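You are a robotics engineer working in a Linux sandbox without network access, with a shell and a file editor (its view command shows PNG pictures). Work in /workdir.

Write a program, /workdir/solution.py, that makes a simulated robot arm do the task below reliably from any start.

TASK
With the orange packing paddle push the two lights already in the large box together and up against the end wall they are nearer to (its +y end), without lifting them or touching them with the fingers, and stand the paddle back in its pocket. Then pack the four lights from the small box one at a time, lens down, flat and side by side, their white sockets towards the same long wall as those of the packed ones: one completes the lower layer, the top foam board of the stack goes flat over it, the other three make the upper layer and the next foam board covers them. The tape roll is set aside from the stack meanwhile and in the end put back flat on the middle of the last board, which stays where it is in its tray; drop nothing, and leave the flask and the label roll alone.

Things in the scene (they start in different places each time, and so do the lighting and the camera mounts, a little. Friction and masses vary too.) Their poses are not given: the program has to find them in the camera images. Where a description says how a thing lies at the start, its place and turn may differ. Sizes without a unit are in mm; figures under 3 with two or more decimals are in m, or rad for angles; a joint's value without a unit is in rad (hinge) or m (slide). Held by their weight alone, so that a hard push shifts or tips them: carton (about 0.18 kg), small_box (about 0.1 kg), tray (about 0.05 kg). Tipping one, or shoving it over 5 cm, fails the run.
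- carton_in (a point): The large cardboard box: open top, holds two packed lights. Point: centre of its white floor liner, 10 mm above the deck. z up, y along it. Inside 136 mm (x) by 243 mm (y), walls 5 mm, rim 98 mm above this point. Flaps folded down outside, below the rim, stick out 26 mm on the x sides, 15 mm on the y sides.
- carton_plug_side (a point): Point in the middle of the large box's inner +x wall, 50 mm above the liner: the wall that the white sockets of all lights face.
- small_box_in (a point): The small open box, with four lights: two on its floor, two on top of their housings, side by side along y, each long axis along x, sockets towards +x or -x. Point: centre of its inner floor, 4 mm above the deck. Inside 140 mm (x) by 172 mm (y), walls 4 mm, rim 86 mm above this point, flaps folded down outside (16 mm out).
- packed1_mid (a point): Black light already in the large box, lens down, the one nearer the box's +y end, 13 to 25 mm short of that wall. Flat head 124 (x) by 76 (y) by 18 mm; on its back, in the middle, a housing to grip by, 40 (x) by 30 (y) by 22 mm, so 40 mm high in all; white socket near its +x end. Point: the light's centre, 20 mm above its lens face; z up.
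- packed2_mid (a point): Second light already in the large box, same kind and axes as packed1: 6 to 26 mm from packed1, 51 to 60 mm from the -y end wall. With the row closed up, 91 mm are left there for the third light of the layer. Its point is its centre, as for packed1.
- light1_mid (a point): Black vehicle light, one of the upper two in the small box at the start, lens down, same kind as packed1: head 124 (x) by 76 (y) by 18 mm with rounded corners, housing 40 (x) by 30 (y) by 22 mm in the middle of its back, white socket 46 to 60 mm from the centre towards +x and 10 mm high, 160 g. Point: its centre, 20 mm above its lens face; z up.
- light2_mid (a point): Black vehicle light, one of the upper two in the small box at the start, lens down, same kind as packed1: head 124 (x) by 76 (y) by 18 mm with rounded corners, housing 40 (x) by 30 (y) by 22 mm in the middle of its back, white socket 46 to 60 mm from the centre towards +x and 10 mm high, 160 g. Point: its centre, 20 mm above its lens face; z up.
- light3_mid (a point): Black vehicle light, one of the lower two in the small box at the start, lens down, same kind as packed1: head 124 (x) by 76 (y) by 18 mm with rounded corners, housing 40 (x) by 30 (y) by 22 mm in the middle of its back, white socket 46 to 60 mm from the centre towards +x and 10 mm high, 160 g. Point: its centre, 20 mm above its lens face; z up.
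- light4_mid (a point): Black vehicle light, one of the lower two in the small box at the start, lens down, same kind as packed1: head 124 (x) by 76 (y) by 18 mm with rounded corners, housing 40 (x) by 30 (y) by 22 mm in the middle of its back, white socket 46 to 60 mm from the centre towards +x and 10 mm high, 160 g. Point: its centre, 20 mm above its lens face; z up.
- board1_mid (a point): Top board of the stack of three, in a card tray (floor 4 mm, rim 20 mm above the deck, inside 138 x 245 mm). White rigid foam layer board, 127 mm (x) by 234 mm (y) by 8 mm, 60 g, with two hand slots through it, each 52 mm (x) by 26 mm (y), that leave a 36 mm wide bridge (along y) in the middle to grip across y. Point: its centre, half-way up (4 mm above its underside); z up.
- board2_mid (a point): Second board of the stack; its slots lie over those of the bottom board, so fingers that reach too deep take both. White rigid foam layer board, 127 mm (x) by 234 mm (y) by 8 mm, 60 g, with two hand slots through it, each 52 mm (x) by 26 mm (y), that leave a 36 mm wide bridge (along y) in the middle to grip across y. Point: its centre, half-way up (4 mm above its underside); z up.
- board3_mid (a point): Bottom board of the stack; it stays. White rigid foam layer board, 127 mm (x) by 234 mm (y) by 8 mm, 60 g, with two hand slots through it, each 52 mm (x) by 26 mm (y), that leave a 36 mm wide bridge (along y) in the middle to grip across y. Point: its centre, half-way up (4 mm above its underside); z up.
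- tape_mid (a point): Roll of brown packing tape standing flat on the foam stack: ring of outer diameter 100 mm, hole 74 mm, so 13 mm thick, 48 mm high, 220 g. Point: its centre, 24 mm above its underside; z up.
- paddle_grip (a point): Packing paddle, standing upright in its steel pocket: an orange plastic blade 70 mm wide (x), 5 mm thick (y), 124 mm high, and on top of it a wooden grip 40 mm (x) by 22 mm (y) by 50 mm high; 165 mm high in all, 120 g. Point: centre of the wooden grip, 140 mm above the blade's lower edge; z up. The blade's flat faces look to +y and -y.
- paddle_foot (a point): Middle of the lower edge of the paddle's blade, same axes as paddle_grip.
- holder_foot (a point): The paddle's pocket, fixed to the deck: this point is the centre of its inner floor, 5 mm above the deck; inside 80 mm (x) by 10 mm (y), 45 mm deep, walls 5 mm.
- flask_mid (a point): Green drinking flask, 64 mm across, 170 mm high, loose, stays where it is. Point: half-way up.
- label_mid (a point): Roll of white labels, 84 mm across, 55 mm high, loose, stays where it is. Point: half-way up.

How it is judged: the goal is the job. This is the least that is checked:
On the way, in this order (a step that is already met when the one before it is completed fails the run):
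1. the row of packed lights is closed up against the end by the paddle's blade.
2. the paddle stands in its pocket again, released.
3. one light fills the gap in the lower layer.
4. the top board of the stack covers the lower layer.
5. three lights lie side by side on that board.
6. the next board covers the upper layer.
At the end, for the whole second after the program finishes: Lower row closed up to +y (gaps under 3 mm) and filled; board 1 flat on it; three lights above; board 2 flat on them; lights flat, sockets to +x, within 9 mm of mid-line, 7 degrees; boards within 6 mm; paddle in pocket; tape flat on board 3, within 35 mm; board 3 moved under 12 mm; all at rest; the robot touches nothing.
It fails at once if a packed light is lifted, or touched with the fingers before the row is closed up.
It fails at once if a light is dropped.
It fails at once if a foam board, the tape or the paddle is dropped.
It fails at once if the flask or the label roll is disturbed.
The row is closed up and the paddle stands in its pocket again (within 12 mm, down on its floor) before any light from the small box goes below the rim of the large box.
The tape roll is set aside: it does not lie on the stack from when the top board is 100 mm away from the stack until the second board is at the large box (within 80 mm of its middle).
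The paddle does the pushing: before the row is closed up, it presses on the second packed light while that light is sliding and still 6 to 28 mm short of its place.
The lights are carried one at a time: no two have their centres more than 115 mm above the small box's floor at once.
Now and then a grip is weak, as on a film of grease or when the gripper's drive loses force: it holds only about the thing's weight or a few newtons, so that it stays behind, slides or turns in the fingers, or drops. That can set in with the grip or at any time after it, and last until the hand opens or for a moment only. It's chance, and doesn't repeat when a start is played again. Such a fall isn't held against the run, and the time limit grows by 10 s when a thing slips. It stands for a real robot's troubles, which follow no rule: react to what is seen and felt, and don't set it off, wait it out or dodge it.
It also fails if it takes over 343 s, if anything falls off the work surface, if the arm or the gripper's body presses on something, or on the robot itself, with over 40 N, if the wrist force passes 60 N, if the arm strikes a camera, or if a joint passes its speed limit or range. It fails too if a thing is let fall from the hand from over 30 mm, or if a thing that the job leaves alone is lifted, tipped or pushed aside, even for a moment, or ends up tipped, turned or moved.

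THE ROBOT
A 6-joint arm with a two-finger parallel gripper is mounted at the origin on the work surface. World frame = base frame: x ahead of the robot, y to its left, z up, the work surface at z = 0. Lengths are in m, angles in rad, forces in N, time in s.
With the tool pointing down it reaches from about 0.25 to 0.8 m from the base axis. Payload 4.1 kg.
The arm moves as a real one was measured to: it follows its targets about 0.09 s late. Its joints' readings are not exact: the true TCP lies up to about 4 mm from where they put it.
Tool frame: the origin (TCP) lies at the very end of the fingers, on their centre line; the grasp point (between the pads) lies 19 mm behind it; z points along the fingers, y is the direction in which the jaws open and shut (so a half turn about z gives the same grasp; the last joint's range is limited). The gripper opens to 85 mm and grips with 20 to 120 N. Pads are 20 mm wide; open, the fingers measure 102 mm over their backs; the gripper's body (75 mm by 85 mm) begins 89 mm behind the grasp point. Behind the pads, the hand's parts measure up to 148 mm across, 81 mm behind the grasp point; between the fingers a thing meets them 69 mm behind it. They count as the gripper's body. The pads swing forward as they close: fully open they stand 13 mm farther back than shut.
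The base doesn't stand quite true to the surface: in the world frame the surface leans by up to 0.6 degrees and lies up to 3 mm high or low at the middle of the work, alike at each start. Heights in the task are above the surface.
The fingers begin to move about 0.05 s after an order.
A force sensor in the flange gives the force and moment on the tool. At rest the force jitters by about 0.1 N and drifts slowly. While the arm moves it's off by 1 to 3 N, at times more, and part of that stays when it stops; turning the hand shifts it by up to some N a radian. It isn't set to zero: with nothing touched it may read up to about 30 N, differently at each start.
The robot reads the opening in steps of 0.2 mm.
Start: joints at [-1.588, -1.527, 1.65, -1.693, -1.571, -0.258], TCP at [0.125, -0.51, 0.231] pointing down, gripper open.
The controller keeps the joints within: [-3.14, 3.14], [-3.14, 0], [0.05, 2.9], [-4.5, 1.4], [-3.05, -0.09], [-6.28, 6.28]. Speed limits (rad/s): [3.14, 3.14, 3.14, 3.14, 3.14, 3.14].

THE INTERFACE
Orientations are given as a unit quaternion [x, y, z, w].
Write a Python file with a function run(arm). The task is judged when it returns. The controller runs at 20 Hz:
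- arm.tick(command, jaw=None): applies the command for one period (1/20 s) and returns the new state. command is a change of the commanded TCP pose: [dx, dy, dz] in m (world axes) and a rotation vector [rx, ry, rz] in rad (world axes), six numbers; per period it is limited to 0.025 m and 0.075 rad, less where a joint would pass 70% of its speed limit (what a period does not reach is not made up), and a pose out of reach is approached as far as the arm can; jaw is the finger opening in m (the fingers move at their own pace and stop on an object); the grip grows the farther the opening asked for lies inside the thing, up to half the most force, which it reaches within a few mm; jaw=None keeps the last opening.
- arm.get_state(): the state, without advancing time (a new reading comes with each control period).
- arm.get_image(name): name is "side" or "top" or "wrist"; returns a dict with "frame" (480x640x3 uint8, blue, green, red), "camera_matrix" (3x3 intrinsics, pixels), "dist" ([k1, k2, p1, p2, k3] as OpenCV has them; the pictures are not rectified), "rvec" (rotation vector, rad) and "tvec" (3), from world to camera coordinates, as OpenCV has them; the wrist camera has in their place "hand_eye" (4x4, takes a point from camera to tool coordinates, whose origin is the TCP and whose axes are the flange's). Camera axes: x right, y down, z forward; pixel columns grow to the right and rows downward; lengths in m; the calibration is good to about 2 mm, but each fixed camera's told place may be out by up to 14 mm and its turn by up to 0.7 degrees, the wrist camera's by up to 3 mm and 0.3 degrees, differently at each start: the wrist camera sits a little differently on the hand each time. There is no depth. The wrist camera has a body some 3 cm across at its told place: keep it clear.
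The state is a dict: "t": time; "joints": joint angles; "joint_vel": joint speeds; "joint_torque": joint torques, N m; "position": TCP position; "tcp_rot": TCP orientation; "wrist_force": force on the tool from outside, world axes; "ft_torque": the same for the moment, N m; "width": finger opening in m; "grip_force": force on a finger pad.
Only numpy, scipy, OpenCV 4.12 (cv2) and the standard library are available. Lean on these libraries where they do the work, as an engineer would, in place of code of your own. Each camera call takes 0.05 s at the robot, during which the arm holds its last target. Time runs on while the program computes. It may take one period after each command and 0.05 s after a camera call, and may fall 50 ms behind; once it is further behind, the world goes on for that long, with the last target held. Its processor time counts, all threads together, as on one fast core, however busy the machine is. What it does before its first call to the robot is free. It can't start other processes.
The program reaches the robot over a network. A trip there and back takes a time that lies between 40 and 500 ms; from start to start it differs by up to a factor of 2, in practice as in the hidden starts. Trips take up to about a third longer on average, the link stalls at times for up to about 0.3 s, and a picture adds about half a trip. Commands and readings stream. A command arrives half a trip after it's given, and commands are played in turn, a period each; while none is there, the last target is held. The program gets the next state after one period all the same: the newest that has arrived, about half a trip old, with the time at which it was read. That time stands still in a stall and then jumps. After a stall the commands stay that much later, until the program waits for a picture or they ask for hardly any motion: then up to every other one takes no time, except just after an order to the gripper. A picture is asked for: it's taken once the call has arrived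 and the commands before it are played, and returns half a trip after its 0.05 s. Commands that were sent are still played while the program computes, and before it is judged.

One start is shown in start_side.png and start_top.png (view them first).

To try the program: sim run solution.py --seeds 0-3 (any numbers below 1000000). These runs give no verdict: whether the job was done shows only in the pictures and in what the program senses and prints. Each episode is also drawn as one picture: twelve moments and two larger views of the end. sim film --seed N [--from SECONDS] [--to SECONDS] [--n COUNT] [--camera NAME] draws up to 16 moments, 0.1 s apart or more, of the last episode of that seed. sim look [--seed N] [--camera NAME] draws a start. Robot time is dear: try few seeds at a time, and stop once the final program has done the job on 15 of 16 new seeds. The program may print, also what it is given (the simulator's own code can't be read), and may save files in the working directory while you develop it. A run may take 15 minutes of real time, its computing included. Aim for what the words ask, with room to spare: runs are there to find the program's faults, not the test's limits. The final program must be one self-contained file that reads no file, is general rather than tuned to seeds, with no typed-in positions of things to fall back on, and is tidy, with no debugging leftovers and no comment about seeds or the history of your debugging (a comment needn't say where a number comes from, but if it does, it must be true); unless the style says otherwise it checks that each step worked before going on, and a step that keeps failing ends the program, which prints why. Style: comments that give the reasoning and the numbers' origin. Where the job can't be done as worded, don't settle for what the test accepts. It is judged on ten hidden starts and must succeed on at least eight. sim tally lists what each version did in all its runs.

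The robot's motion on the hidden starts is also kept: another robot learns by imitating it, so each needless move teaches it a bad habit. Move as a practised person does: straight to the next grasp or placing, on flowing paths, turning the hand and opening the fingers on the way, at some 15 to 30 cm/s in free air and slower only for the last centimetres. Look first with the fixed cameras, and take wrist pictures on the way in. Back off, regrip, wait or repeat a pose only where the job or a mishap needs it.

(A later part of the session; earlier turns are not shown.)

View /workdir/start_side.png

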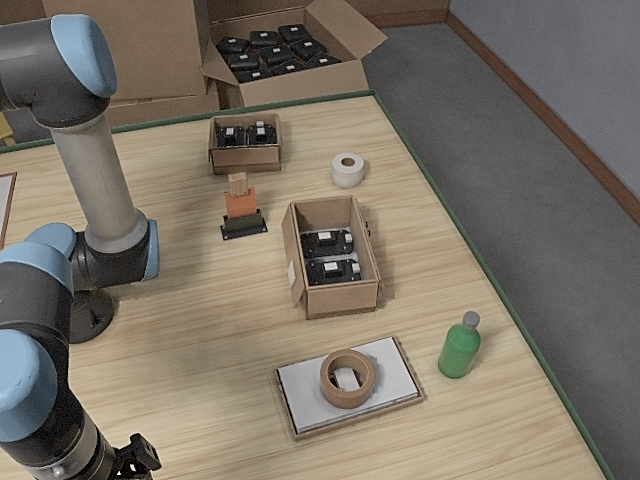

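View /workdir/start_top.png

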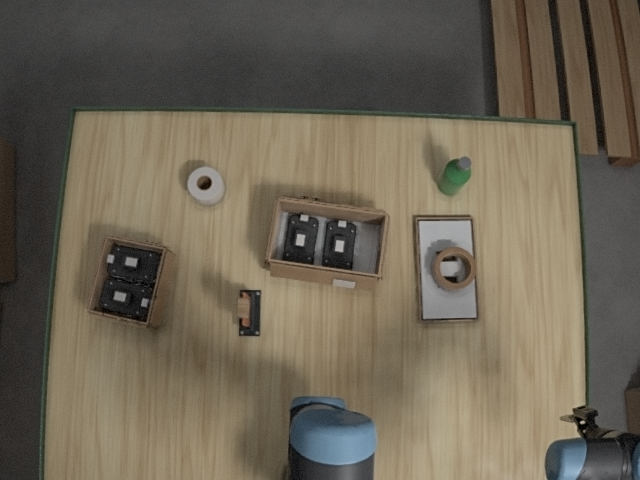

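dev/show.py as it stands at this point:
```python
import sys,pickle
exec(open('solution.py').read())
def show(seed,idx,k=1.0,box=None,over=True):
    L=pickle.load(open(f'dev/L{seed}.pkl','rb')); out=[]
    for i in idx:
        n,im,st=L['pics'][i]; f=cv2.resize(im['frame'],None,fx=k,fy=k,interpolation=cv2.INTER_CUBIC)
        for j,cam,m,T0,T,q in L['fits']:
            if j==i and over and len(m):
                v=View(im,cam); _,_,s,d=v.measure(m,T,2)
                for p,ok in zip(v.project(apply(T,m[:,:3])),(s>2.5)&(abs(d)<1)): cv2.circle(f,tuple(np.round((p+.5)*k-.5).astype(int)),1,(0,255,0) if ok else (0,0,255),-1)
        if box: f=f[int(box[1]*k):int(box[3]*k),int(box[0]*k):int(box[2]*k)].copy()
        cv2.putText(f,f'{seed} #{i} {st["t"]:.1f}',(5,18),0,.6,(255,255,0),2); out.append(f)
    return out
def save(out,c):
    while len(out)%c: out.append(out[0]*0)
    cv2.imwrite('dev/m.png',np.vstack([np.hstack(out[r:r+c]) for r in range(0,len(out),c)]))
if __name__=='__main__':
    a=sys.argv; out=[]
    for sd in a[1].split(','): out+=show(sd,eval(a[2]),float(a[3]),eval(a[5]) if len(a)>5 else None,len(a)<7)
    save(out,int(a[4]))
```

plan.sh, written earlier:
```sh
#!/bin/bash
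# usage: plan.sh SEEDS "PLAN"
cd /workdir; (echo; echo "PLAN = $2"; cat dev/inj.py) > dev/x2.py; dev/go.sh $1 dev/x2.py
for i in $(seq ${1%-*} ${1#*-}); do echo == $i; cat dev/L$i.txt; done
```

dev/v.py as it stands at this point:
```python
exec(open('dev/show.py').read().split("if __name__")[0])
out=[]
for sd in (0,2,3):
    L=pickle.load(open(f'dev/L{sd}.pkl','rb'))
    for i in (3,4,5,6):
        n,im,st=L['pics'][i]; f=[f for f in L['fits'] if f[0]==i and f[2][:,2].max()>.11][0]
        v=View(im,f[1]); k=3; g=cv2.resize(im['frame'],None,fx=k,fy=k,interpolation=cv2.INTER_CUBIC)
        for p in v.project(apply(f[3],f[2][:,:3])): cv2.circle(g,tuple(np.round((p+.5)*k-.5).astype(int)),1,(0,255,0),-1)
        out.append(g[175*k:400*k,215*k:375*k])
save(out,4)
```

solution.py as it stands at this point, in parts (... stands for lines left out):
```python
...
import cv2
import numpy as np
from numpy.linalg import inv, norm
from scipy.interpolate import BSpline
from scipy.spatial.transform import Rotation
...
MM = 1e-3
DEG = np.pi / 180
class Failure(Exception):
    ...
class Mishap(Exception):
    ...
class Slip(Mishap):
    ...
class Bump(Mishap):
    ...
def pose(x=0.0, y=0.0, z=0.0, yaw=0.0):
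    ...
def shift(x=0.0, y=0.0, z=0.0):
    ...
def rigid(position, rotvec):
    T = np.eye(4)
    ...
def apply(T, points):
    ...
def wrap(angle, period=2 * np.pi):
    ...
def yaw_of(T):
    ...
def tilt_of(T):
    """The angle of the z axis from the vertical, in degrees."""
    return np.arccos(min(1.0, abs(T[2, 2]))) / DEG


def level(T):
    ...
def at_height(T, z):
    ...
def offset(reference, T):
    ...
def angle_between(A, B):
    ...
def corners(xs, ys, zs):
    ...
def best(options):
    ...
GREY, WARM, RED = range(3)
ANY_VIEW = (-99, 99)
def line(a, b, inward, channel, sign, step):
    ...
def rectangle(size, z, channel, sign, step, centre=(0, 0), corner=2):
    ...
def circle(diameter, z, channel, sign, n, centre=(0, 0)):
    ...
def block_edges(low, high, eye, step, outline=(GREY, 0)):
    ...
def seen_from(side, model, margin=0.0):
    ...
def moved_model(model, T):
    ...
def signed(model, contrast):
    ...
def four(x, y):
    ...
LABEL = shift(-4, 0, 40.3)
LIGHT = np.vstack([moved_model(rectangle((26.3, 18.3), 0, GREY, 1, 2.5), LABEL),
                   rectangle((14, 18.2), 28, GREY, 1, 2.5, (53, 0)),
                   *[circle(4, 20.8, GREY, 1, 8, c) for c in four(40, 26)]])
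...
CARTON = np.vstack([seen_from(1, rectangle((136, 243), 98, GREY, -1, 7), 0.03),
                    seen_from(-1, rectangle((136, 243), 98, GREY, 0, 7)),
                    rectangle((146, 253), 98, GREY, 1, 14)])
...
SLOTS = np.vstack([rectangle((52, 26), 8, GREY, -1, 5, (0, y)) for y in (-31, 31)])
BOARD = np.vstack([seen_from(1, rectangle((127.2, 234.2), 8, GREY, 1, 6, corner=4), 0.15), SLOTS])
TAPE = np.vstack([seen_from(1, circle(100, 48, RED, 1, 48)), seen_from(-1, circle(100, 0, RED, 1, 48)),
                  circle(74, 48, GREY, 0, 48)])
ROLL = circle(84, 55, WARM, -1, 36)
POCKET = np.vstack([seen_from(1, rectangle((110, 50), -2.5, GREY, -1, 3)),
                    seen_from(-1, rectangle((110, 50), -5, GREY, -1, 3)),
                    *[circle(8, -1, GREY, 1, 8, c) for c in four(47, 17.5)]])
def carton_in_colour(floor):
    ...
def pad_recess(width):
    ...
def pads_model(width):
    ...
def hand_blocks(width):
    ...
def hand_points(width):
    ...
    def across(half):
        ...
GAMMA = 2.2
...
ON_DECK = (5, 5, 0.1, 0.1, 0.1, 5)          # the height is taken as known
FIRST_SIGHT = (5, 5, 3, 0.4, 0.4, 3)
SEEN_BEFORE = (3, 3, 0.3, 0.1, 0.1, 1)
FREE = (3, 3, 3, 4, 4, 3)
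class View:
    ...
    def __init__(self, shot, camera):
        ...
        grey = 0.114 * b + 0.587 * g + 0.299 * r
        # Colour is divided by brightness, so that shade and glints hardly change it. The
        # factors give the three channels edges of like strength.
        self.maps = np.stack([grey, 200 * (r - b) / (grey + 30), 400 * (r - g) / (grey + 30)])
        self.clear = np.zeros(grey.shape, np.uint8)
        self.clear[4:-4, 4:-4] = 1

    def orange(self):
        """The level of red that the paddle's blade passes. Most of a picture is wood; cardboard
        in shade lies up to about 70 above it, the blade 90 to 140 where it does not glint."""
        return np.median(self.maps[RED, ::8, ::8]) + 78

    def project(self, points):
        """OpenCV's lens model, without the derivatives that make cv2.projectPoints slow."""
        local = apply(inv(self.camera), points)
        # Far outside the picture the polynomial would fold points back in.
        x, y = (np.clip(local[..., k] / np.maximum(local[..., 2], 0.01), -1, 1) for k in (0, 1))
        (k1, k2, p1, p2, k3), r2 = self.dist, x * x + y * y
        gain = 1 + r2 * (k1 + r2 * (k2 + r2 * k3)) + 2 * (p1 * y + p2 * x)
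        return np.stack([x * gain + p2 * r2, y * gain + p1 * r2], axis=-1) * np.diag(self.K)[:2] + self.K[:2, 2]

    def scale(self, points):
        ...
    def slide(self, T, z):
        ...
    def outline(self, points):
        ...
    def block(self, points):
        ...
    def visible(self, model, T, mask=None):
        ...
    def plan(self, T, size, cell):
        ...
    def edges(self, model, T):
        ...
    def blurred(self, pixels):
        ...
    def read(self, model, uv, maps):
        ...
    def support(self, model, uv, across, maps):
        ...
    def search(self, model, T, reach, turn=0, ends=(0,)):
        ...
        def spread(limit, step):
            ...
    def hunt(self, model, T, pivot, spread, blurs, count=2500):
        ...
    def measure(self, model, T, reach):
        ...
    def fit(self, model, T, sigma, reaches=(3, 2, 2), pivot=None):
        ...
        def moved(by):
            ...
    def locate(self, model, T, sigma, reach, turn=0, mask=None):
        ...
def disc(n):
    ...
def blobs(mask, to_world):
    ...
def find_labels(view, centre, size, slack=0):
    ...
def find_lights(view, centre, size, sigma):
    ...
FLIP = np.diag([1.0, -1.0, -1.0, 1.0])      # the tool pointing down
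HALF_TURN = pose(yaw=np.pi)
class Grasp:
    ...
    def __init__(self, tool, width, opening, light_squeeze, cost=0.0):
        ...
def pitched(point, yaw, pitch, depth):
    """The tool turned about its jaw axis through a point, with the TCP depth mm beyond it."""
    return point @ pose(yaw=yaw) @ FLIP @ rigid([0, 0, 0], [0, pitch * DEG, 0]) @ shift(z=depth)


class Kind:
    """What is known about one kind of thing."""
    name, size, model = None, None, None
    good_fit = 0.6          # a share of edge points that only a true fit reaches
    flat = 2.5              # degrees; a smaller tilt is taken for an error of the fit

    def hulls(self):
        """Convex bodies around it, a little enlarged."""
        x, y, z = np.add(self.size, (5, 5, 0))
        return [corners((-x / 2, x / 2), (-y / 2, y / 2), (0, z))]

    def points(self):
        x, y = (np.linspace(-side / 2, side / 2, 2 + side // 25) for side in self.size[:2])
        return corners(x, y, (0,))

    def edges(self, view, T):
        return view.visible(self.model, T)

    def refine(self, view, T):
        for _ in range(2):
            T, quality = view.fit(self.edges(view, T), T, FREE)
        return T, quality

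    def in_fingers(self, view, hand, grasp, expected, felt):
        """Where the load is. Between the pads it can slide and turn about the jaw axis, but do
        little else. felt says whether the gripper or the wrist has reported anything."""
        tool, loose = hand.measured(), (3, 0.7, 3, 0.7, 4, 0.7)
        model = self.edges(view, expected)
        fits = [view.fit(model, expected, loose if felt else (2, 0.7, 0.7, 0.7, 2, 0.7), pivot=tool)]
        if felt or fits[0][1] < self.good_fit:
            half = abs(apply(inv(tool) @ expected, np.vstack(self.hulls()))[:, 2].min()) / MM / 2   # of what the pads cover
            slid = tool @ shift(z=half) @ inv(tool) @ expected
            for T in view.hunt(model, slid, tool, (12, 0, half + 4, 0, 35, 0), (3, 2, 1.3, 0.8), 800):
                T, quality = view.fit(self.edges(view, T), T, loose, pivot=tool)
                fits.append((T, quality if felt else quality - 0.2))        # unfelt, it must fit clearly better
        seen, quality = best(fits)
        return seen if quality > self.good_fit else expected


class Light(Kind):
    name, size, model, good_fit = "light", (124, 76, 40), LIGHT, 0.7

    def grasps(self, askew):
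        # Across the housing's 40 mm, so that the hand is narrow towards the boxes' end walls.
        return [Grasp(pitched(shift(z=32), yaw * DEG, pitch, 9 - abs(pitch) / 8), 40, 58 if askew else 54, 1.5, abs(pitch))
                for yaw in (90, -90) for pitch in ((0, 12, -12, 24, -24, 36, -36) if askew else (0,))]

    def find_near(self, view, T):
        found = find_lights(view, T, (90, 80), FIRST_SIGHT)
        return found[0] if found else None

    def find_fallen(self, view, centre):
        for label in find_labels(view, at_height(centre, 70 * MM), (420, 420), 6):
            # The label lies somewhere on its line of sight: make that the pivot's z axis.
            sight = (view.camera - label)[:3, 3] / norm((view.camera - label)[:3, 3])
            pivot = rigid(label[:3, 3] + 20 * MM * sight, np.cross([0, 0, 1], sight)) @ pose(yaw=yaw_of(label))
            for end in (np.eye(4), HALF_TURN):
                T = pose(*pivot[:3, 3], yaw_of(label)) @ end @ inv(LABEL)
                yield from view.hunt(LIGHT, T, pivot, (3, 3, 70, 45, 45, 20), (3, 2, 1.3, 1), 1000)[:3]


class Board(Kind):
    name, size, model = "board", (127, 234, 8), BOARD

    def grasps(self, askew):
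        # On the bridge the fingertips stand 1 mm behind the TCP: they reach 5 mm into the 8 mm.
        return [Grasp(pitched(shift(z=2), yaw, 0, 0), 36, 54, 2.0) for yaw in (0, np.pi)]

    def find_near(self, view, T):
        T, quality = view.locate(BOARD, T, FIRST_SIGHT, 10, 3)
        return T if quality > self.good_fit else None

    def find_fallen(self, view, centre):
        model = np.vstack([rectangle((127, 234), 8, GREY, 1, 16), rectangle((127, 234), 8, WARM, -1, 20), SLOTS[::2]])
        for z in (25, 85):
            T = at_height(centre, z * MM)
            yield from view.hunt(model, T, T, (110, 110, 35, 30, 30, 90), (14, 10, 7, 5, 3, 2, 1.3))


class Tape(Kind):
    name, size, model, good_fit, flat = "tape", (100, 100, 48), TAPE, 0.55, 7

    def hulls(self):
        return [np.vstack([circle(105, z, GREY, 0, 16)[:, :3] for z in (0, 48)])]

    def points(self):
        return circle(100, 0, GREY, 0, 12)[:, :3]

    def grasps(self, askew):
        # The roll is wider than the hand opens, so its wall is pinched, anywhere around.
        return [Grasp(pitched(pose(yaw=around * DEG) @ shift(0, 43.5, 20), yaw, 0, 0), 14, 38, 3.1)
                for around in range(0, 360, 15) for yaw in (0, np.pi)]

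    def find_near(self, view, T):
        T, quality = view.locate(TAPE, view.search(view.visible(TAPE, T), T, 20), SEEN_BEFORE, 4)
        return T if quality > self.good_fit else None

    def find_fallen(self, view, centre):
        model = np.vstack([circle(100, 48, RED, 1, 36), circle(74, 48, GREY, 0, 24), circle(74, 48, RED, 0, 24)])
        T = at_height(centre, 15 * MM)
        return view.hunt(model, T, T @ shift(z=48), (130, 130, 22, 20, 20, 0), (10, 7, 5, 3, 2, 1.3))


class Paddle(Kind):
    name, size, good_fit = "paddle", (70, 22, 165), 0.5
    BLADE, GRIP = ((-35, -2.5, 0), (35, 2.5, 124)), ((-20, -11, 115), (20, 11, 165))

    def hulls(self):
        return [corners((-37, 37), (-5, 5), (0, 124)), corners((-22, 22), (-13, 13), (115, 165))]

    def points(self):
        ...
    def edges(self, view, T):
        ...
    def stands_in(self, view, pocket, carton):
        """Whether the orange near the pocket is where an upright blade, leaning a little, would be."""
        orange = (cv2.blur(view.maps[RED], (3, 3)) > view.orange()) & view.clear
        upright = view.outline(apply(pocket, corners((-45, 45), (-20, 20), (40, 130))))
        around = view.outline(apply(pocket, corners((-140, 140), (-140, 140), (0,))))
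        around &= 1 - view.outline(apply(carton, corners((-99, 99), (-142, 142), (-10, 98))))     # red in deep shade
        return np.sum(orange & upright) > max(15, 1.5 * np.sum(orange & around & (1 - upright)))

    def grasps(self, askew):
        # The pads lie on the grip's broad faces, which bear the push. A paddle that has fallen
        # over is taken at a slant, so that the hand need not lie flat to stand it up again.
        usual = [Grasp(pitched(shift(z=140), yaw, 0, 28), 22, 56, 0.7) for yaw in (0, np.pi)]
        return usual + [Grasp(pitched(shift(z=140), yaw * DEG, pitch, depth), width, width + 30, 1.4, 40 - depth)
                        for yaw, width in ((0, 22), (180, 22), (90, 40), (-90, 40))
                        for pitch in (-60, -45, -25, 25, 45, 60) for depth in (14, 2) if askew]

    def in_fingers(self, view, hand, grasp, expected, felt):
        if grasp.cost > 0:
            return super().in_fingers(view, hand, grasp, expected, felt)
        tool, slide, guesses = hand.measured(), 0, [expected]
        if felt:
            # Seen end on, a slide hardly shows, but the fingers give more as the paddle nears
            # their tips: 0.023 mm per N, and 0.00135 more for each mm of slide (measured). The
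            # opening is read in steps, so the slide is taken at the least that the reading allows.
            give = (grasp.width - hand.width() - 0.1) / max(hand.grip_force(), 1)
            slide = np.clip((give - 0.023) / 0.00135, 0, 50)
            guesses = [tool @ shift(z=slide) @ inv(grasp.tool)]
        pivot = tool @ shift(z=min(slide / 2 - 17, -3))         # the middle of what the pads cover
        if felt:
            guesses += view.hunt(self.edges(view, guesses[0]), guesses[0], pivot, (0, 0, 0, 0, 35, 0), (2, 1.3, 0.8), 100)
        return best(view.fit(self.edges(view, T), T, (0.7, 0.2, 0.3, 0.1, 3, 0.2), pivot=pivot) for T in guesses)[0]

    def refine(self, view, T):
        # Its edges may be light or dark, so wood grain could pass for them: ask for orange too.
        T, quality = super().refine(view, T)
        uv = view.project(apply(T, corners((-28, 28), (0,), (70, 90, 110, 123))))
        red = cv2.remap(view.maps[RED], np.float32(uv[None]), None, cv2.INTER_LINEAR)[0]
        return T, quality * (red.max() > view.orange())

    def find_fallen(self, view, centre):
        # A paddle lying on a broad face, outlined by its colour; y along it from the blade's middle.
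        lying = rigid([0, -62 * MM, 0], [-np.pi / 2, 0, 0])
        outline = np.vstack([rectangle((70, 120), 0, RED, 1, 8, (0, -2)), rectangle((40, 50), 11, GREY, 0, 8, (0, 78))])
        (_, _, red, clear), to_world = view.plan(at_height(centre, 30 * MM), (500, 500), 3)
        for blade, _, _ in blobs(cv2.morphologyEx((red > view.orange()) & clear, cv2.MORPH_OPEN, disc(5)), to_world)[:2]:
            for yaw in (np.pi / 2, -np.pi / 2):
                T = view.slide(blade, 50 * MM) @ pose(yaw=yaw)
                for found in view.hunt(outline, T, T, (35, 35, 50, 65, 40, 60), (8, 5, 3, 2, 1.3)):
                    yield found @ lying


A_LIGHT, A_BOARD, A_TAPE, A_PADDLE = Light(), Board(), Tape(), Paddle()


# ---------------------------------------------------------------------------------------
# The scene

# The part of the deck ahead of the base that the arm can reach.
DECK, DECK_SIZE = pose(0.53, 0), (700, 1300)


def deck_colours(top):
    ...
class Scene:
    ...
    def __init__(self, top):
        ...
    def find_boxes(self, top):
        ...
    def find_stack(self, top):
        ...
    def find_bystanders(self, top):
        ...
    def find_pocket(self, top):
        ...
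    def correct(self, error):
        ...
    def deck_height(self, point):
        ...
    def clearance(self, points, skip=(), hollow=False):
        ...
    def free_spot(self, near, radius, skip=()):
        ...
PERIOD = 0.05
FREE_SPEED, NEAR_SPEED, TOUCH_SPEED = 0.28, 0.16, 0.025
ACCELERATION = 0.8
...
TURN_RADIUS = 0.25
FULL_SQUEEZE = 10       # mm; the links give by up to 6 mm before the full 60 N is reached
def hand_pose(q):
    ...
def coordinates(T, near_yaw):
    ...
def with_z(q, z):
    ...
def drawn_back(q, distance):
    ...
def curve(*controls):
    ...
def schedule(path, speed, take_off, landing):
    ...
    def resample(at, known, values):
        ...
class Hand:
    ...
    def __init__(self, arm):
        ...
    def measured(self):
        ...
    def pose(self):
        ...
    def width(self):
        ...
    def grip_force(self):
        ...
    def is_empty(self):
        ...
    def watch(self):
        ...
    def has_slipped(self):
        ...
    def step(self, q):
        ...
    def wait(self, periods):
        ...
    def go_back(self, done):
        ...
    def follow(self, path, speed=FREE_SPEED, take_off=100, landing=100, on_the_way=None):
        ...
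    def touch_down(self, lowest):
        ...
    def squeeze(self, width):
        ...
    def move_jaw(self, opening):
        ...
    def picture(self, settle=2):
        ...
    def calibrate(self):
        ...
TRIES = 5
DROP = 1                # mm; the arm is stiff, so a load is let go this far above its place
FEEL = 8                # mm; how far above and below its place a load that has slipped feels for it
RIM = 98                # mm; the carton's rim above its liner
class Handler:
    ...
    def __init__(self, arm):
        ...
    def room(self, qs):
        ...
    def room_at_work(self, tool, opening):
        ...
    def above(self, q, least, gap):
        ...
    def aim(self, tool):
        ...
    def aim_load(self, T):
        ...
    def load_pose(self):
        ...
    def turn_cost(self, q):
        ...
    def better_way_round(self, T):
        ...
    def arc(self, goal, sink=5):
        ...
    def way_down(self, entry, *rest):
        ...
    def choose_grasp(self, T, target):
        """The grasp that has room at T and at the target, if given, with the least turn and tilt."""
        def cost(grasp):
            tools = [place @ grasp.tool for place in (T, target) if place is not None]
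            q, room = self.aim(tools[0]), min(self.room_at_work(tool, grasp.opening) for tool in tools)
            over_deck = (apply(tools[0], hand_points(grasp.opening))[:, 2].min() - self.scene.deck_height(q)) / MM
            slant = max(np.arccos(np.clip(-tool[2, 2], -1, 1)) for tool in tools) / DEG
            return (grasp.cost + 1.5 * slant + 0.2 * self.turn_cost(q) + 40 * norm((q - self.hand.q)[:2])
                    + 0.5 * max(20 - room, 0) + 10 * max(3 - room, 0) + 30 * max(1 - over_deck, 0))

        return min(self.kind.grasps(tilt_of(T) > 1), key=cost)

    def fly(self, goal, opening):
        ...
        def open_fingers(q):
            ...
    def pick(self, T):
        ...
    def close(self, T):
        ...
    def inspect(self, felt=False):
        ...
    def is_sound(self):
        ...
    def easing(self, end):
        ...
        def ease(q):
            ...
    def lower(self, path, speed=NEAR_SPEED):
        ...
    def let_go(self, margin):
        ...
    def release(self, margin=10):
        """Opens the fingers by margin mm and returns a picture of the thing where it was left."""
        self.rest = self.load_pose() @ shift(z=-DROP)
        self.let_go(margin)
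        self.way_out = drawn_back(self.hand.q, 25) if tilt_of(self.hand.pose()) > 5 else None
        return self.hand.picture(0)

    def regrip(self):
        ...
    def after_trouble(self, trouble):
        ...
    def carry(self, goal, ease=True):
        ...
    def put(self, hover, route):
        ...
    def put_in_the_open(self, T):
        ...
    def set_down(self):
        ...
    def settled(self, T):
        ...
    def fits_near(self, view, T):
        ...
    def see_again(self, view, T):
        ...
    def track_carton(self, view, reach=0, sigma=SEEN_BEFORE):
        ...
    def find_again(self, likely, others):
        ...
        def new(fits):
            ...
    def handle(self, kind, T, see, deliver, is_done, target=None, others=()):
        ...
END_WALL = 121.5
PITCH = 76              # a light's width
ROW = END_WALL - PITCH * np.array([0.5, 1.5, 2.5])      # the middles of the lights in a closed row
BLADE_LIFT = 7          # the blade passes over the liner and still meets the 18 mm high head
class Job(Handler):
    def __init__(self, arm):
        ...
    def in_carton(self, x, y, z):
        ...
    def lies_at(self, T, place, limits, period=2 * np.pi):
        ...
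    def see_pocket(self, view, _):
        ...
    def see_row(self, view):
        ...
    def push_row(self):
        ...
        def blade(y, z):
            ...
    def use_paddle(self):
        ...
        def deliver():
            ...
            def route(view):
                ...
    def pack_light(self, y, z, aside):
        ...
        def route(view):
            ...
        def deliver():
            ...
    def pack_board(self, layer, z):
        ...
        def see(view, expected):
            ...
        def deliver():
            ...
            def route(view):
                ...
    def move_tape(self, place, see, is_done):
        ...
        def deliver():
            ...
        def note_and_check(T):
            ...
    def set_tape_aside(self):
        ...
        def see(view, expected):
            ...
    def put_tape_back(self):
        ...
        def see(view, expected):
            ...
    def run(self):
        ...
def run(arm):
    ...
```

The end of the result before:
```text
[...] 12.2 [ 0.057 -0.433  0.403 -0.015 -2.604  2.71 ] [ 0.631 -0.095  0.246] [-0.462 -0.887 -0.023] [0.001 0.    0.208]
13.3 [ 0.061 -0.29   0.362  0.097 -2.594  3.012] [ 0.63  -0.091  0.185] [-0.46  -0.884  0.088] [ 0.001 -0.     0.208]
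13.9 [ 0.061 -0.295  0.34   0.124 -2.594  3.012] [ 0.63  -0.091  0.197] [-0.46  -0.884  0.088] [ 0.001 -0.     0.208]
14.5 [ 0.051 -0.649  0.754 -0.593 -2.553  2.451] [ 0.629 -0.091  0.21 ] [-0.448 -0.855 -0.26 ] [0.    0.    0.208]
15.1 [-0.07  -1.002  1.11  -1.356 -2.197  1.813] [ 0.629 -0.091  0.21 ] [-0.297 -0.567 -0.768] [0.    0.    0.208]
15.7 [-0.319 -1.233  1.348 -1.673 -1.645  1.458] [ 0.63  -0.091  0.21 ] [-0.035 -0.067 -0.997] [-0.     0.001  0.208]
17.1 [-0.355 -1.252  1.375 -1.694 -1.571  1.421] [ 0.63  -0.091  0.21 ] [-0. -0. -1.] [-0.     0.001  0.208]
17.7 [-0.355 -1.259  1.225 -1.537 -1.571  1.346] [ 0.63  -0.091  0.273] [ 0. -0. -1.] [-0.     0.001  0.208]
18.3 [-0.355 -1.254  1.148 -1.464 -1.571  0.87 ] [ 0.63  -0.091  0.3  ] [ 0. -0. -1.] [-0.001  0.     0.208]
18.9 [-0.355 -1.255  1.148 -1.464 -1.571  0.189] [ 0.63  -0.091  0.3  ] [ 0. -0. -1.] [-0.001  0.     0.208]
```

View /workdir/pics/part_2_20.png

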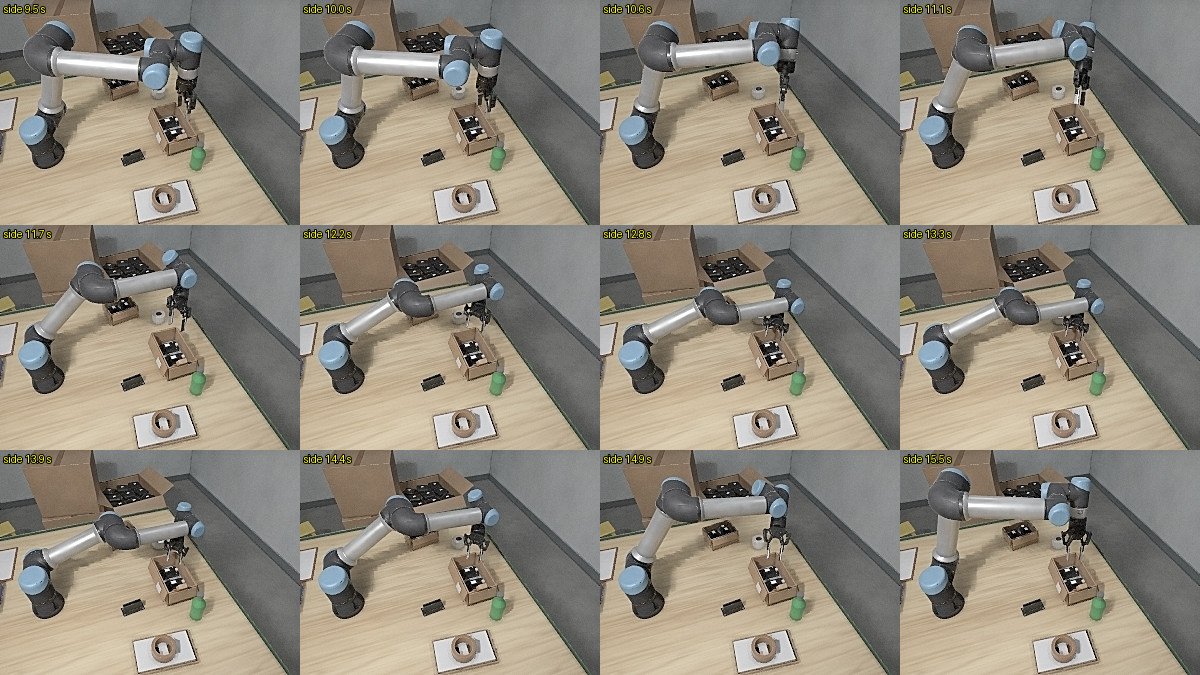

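```bash
cd /workdir && cat > dev/t8.py <<'E'
exec(open('solution.py').read())
def ik(T):
    z=T[:3,2]; p5=T[:3,3]-(0.208+0.0996)*z
    r=norm(p5[:2]); th=np.arctan2(p5[1],p5[0])-np.arcsin(.1333/r)
    fw=np.array([np.cos(th),np.sin(th),0]); side=np.array([-np.sin(th),np.cos(th),0])
    z5=np.cross(side,z); z5/=norm(z5)
    if z5@fw<0: z5=-z5
    p4=p5-.0997*z5; p3=p4-.1333*side
    a,b=p3@fw,p3[2]-.1625; d=np.hypot(a,b)
    if d>.425+.3922-.01: return None
    ang=np.arctan2(b,a)+np.arccos((.425**2+d*d-.3922**2)/(2*.425*d))
    el=fw*.425*np.cos(ang)+[0,0,.1625+.425*np.sin(ang)]
    return el+.007*side,p3+.007*side,p4
def dist(P,a,b):
    t=np.clip((P-a)@(b-a)/((b-a)@(b-a)),0,1); return norm(P-a-t[:,None]*(b-a),axis=1).min()
pts=np.array([[.079,.015,-.172]])
for tilt in (0,20,30,40,50,60):
  row=[]
  for dirn in range(0,360,45):
    m=9;un=0
    for r in (.38,.5,.62,.72):
      for z in (.02,.15,.25):
        for yaw in range(0,360,20):
            T=hand_pose(np.array([r,0,z,yaw*DEG,tilt*DEG*np.sin(dirn*DEG),-tilt*DEG*np.cos(dirn*DEG)]))
            s=ik(T)
            if s is None: un=1; continue
            P=apply(T,pts); m=min(m,dist(P,s[0],s[1]),dist(P,s[1],s[2]))
    row.append('%3.0f%s'%(m*1e3,'*' if un else ' '))
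  print(tilt,row)
print(hand_pose(np.array([.5,0,.1,0,0,-.5]))[:3,2])
E
python3 dev/t8.py; python3 dev/show.py 20 "[4,6,7]" 1 3 "(0,0,640,480)" x
```

View /workdir/dev/m.png

```text
0 ['137 ', '137 ', '137 ', '137 ', '137 ', '137 ', '137 ', '137 ']
20 ['137 ', '137 ', '137 ', '137 ', '135*', '123 ', '117 ', '127 ']
30 ['137 ', '137 ', '137 ', '137*', '133*', '113*', ' 99 ', '117 ']
40 ['137 ', '137 ', '137 ', '137*', '132*', '101*', ' 80 ', '104 ']
50 ['137 ', '137 ', '137 ', '137*', '120*', ' 82*', ' 63 ', ' 85 ']
60 ['137 ', '137 ', '137 ', '137*', '103*', ' 79*', ' 49 ', ' 65 ']
[ 0.47942554  0.         -0.87758256]
/workdir/dev/t8.py:4: RuntimeWarning: invalid value encountered in arcsin
  r=norm(p5[:2]); th=np.arctan2(p5[1],p5[0])-np.arcsin(.1333/r)
```

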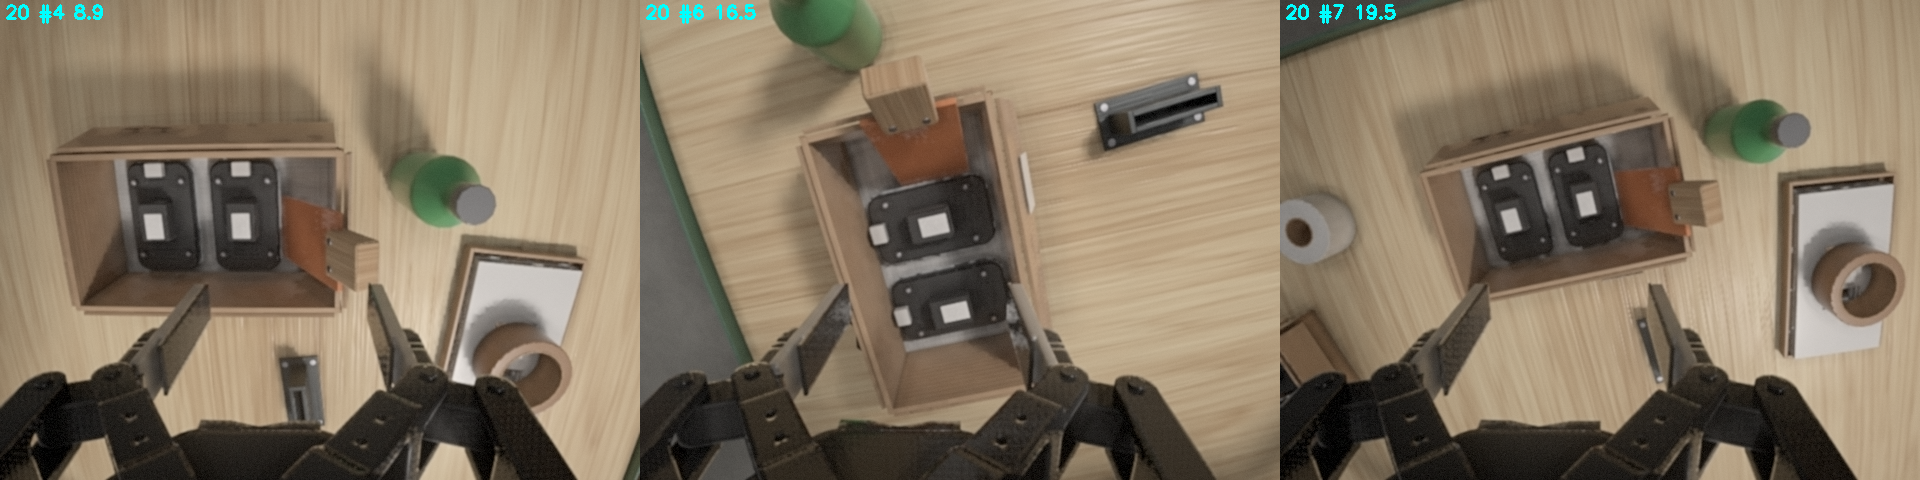

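```bash
cd /workdir && cat > dev/e6.py <<'E'
exec(open('dev/ed.py').read())
between('''        tool, slide, guesses = hand.measured(), 0, [expected]''','    def refine(self, view, T):\n        # Its','''        if not felt:            # it hangs plumb, so it does not turn without sliding, which is felt
            return expected
        # Seen end on, a slide hardly shows, but the fingers give more as the paddle nears their
        # tips: 0.023 mm per N, and 0.00135 more for each mm of slide (measured). The opening is
        # read in steps, so the slide is taken at the least that the reading allows.
        give = (grasp.width - hand.width() - 0.1) / max(hand.grip_force(), 1)
        tool, slide = hand.measured(), np.clip((give - 0.023) / 0.00135, 0, 50)
        slid = tool @ shift(z=slide) @ inv(grasp.tool)
        pivot = tool @ shift(z=min(slide / 2 - 17, -3))         # the middle of what the pads cover
        turned = view.hunt(self.edges(view, slid), slid, pivot, (0, 0, 0, 0, 35, 0), (2, 1.3, 0.8), 100)
        return best(view.fit(self.edges(view, T), T, (0.7, 0.2, 0.3, 0.1, 3, 0.2), pivot=pivot) for T in (slid, *turned))[0]

''')
between('    def refine(self, view, T):\n        # Its','\n\nA_LIGHT, A_BOARD','''    def refine(self, view, T):
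        # Its edges may be light or dark, so wood grain could pass for them: the orange in the
        # picture must also fill the blade's outline and end there, give or take the blur of colour.
        T, quality = super().refine(view, T)
        blade, grip = (view.outline(apply(T, corners(*zip(*block)))) for block in (self.BLADE, self.GRIP))
        blade, orange = np.uint8(blade > grip) & view.clear, view.orange()
        inner, outer, near = cv2.erode(blade, disc(5)), cv2.dilate(blade, disc(7)), cv2.dilate(blade, disc(61))
        filled = np.sum(orange & inner) / max(np.sum(inner), 10)
        confined = np.sum(orange & outer) / max(np.sum(orange & near), 10)
        upright = T[2, 2] > -0.3 and apply(T, self.points())[:, 2].min() > -12 * MM
        return T, (quality + 1) / 2 * min(filled + 0.2, 1) * confined * upright

    def find_fallen(self, view, centre):
        # The orange patch is the blade's face: any of its four sides may be the foot.
        face = np.array([(-35, 0, 0), (35, 0, 0), (35, 0, 124), (-35, 0, 124)]) * MM
        patches = cv2.findContours(cv2.morphologyEx(view.orange(), cv2.MORPH_OPEN, disc(5)), cv2.RETR_EXTERNAL, cv2.CHAIN_APPROX_NONE)[0]
        for patch in sorted(patches, key=cv2.contourArea)[-2:]:
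            if cv2.contourArea(patch) > 400:
                quad = cv2.approxPolyN(patch, 4).reshape(4, 2).astype(float)
                for k in range(4):
                    _, turns, places, _ = cv2.solvePnPGeneric(face, np.roll(quad, k, axis=0), view.K, view.dist, flags=cv2.SOLVEPNP_IPPE)
                    for turn, place in zip(turns, places):
                        T = view.camera @ rigid(place.ravel(), turn.ravel())
                        yield from view.hunt(self.edges(view, T), T, T @ shift(z=62), (6, 15, 15, 8, 5, 8), (2, 1.3, 1), 400)[:1]
''')
between('    def orange(self):','    def project','''    def orange(self):
        """The mask of the paddle's colour. Most of a picture is wood; cardboard in shade is up to
        about 70 redder, the blade 90 to 140 where it does not glint."""
        red = cv2.blur(self.maps[RED], (3, 3))
        return (red > np.median(red[::8, ::8]) + 78) & self.clear

''')
rep("orange = (cv2.blur(view.maps[RED], (3, 3)) > view.orange()) & view.clear","orange = view.orange()")
rep('''            slant = max(np.arccos(np.clip(-tool[2, 2], -1, 1)) for tool in tools) / DEG
            return (grasp.cost + 1.5 * slant + 0.2 * self.turn_cost(q) + 40 * norm((q - self.hand.q)[:2])
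                    + 0.5 * max(20 - room, 0) + 10 * max(3 - room, 0) + 30 * max(1 - over_deck, 0))

        return min(self.kind.grasps(tilt_of(T) > 1), key=cost)
''','''            return (grasp.cost + 1.5 * slant(grasp) + 0.2 * self.turn_cost(q) + 40 * norm((q - self.hand.q)[:2])
                    + 0.5 * max(20 - room, 0) + 10 * max(3 - room, 0) + 30 * max(1 - over_deck, 0))

        grasps = [grasp for grasp in self.kind.grasps(tilt_of(T) > 1) if slant(grasp) < MOST_SLANT]
        if not grasps:
            raise Failure(f"the {self.kind.name} lies in a way in which it cannot be gripped")
        return min(grasps, key=cost)
''')
rep('''        def cost(grasp):
            tools = [place @ grasp.tool for place in (T, target) if place is not None]
''','''        places = [place for place in (T, target) if place is not None]

        def slant(grasp):
            return max(tilt_of(place @ grasp.tool @ FLIP) for place in places)

        def cost(grasp):
            tools = [place @ grasp.tool for place in places]
''')
rep("return np.arccos(min(1.0, abs(T[2, 2]))) / DEG","return np.arccos(np.clip(T[2, 2], -1, 1)) / DEG")
rep("if tilt_of(self.hand.pose()) > 5 else None","if tilt_of(self.hand.pose() @ FLIP) > 5 else None")
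rep("RIM = 98 ","MOST_SLANT = 48         # degrees; leaning further, the hand could bring its camera against the forearm\nRIM = 98 ")
rep("for pitch in (-60, -45, -25, 25, 45, 60) for depth","for pitch in (-45, -25, 25, 45) for depth")
save()
E
python3 dev/e6.py; grep -n "tilt_of" solution.py
cat > dev/t9.py <<'E'
import sys,pickle,time
exec(open('solution.py').read())
np.set_printoptions(precision=2,suppress=True,linewidth=200)
out=[]
kind={k.name:k for k in (A_LIGHT,A_BOARD,A_TAPE,A_PADDLE)}[sys.argv[1]]
for sd,i in eval(sys.argv[2]):
    L=pickle.load(open(f'dev/L{sd}.pkl','rb')); n,shot,st=L['pics'][i]
    tool=rigid(st['position'],Rotation.from_quat(st['tcp_rot']).as_rotvec())
    cams=[f[1] for f in L['fits'] if f[0]==i]
    view=View(shot,cams[0] if cams else tool@np.array(shot['hand_eye']))
    for b in hand_blocks(st['width']*1e3): view.block(apply(tool,b))
    t0=time.time()
    fits=sorted([kind.refine(view,T) for T in kind.find_fallen(view,level(tool))],key=lambda f:-f[1])
    print(sd,i,'%.2fs'%(time.time()-t0))
    for T,q in fits[:3]: print('   %.2f'%q,T[:3,3]*1e3,T[:3,2],T[:3,0],'tilt %.0f'%tilt_of(T))
    f=shot['frame'].copy()
    if fits:
        T=fits[0][0]
        for p in view.project(apply(T,kind.edges(view,T)[:,:3])): cv2.circle(f,tuple(np.round(p).astype(int)),1,(255,255,0),-1)
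    out.append(f)
while len(out)%3: out.append(out[0]*0)
cv2.imwrite('dev/m.png',np.vstack([np.hstack(out[r:r+3]) for r in range(0,len(out),3)]))
E
python3 dev/t9.py paddle "[(20,4),(20,6),(20,7),(11,23)]"
```

View /workdir/dev/m.png

```text
68:def tilt_of(T):
1108:            return max(tilt_of(place @ grasp.tool @ FLIP) for place in places)
1117:        grasps = [grasp for grasp in self.kind.grasps(tilt_of(T) > 1) if slant(grasp) < MOST_SLANT]
1213:        self.way_out = drawn_back(self.hand.q, 25) if tilt_of(self.hand.pose() @ FLIP) > 5 else None
1237:        if (self.rest is not None and tilt_of(self.rest) < 3 and not self.is_sound()
1288:        if tilt_of(T) > self.kind.flat or T is self.scene.pocket:
1300:        if kind is A_PADDLE and norm(offset(pocket, T)) < 15 and tilt_of(T) < 12:
1338:                norm(offset(K, T)[:2]) < 20 and abs(offset(K, T)[2]) < 4.5 + 8 * (kind is A_LIGHT) and tilt_of(T) < 6 for K in others)]
1375:                print(f"found the {kind.name} at {np.round(T[:3, 3], 3)}, tilted {tilt_of(T):.0f} degrees")
1403:        print(f"{self.kind.name}: {np.round(error, 1)} mm and {turn:.1f} degrees from its place, tilt {tilt_of(T):.1f}")
1404:        return np.all(np.abs(error) < limits) and abs(turn) < 4 and tilt_of(T) < 1
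1560:            return tilt_of(T) < 1 and is_done(T)
20 4 1.11s
   0.81 [ 625.8  -138.17    9.64] [ 0.01 -0.44  0.9 ] [1.   0.06 0.02] tilt 26
   0.61 [ 570.71 -162.31    7.85] [ 0.84 -0.08  0.54] [ 0.3   0.89 -0.34] tilt 57
   0.55 [ 626.77 -176.03   77.65] [0.36 0.32 0.88] [-0.88 -0.19  0.43] tilt 29
20 6 0.96s
   0.91 [ 629.02 -134.14    5.96] [ 0.01 -0.46  0.89] [1.   0.02 0.  ] tilt 28
   0.53 [ 638.26 -198.56   27.28] [-0.1   0.58  0.81] [-0.98  0.07 -0.17] tilt 36
   0.00 [ 619.74 -147.23  141.66] [ 0.11 -0.41 -0.9 ] [0.99 0.07 0.09] tilt 155
20 7 0.96s
   0.86 [ 625.41 -135.85    3.04] [ 0.02 -0.46  0.89] [ 1.    0.02 -0.01] tilt 28
   0.71 [ 584.77 -171.64   40.9 ] [0.74 0.08 0.67] [ 0.26  0.88 -0.4 ] tilt 48
   0.56 [ 609.17 -205.69   42.29] [0.33 0.63 0.7 ] [-0.9  -0.02  0.44] tilt 45
11 23 1.24s
   0.00 [349.36 -88.34  -5.74] [ 0.62 -0.52  0.59] [-0.11  0.69  0.72] tilt 54
   0.00 [ 396.77 -143.61   81.98] [-0.21  0.51 -0.84] [-0.29  0.78  0.55] tilt 147
   0.00 [ 313.56  -34.48 -163.65] [-0.45  0.85  0.27] [-0.43 -0.47  0.77] tilt 74
```

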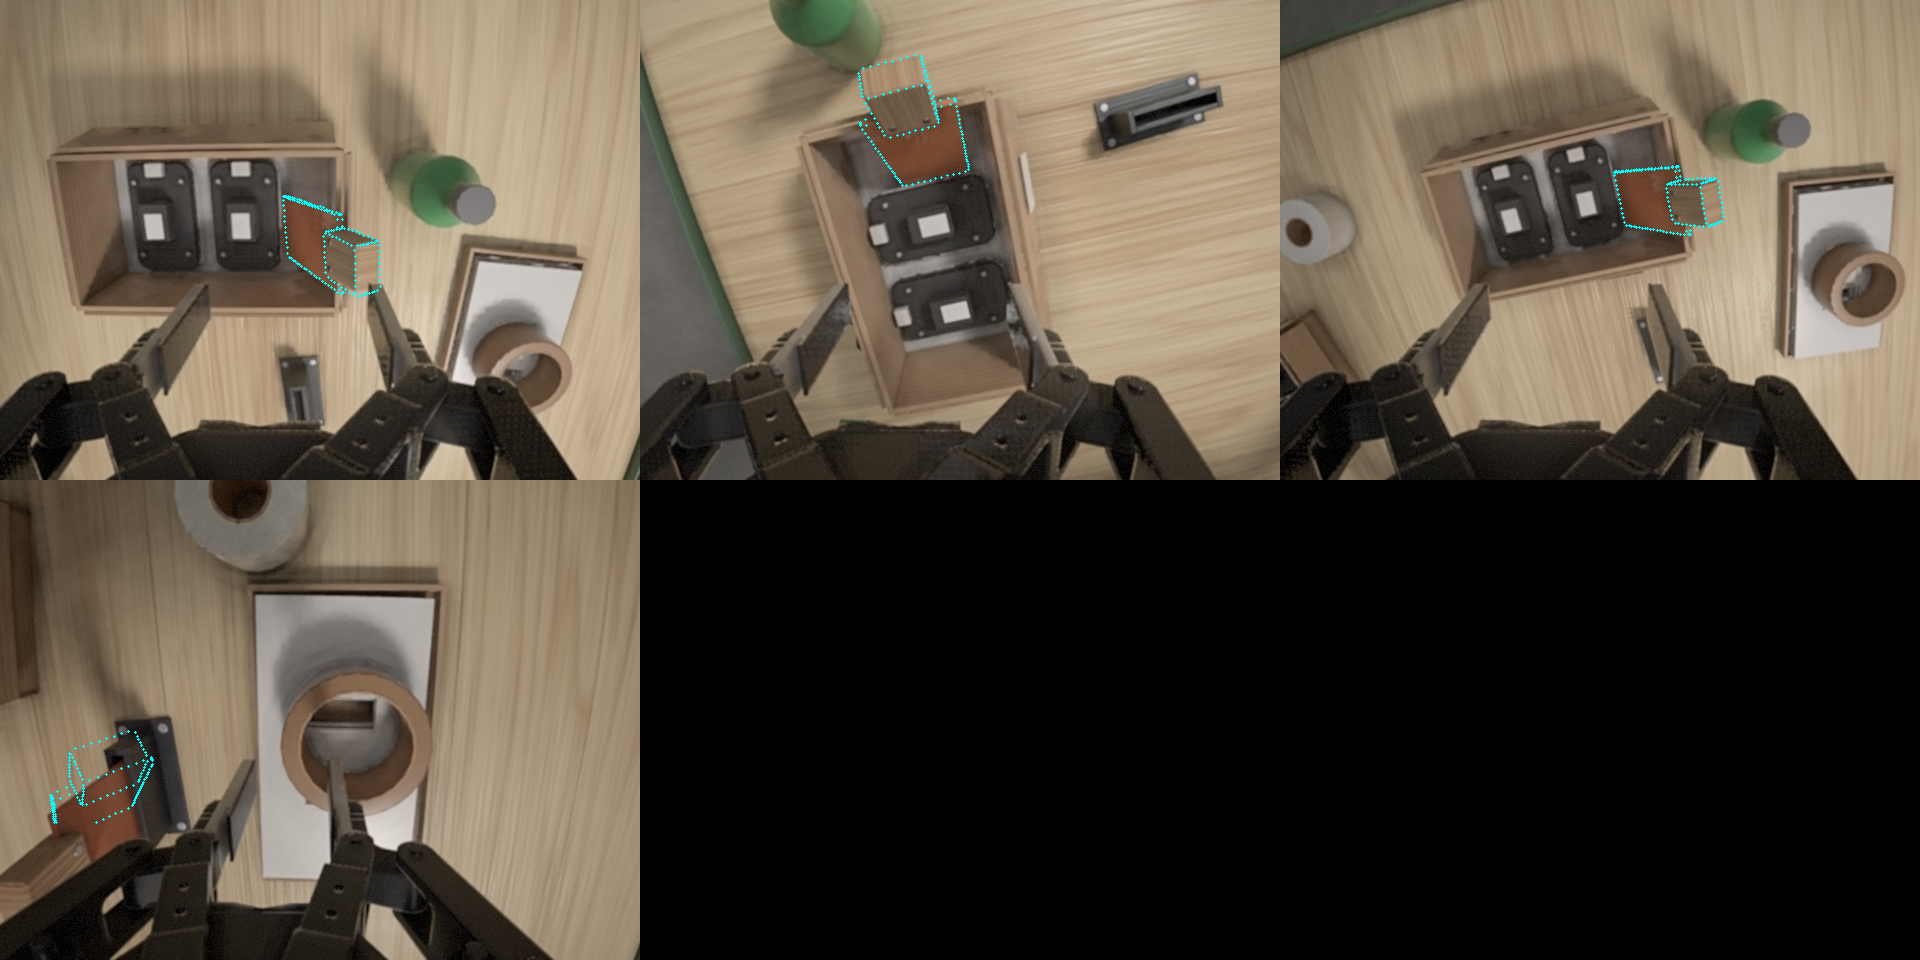

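```bash
cd /workdir && sed -i 's/"paddle", (70, 22, 165), 0.5$/"paddle", (70, 22, 165), 0.55/' solution.py && dev/plan.sh 20 "{('paddle',1):(1.5,6,3)}; Job.run=Job.use_paddle"; dev/plan.sh 22 "{('paddle',1):(0.65,6,3)}; Job.run=Job.use_paddle";  dev/plan.sh 23 "{('paddle',1):(1.0,6,3)}; Job.run=Job.use_paddle"; dev/plan.sh 24 "{('paddle',1):(0.85,6,3)}; Job.run=Job.use_paddle"
```

```text
seed 20: ran (40.86 s, 1.73 s of it while the program computed)
  peaks (forces smoothed over 0.04 s; joint_speed as a share of its limit): {'wrist_N': 56.35, 'joint_speed': 0.39}
seed 20 drawn, picture: /workdir/pics/film_49_20.png
1 run
== 20
   6.5 #2 INJECT ('paddle', 1) [ 0.594 -0.157  0.244]
   7.1 #3 the paddle has fallen out of the fingers
   9.5 #4 found the paddle at [ 0.622 -0.135  0.004], tilted 27 degrees
  13.3 #5 the fingers closed to 62 mm, not on the paddle
  15.0 #6 found the paddle at [ 0.628 -0.128 -0.002], tilted 29 degrees
  20.8 #8 the paddle has moved 6 mm and turned 2 degrees in the fingers
  21.8 #8 the paddle met something: lifting it to look again
  22.5 #9 the paddle has moved 9 mm and turned 4 degrees in the fingers
  23.4 #10 the paddle has moved 4 mm and turned 2 degrees in the fingers
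  32.7 #13 gaps in the row: 18.2 and 11.2 mm
  35.2 #14 gaps in the row: 0.1 and -0.1 mm
  39.5 #16 the paddle stands in its pocket
  39.5 #16 done
seed 22: stopped at 15.26 s: the arm or the gripper's body pressed on something with over 40 N (gripper body on tape_roll_c2) (15.26 s, 1.08 s of it while the program computed)
  peaks (forces smoothed over 0.04 s; joint_speed as a share of its limit): {'wrist_N': 45.25, 'joint_speed': 0.36}
seed 22 drawn, picture: /workdir/pics/film_50_22.png
1 run
== 22
   5.6 #2 INJECT ('paddle', 1) [ 0.402 -0.153  0.218]
   6.7 #3 the paddle has fallen out of the fingers
  12.0 #5 found the paddle at [ 0.418 -0.169  0.013], tilted 91 degrees
seed 23: ran (11.02 s, 0.73 s of it while the program computed)
  peaks (forces smoothed over 0.04 s; joint_speed as a share of its limit): {'wrist_N': 2.04, 'joint_speed': 0.25}
seed 23 drawn, picture: /workdir/pics/film_51_23.png
1 run
== 23
   6.4 #2 INJECT ('paddle', 1) [ 0.487 -0.031  0.244]
   7.0 #3 the paddle has fallen out of the fingers
   9.7 #4 found the paddle at [ 0.489 -0.061  0.01 ], tilted 91 degrees
   9.7 #4 stopped: the paddle lies in a way in which it cannot be gripped
seed 24: stopped at 20.88 s: the arm or the gripper's body pressed on something with over 40 N (gripper body/arm wrist3 on small_box_c3) (20.88 s, 2.98 s of it while the program computed)
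  peaks (forces smoothed over 0.04 s; joint_speed as a share of its limit): {'wrist_N': 49.07, 'joint_speed': 0.5}
seed 24 drawn, picture: /workdir/pics/film_52_24.png
1 run
== 24
   6.8 #2 INJECT ('paddle', 1) [0.436 0.112 0.24 ]
   7.5 #3 the paddle has fallen out of the fingers
  10.7 #4 found the paddle at [0.461 0.088 0.006], tilted 92 degrees
  14.5 #5 the paddle is not where it should be
  17.7 #6 found the paddle at [0.459 0.078 0.02 ], tilted 71 degrees
```

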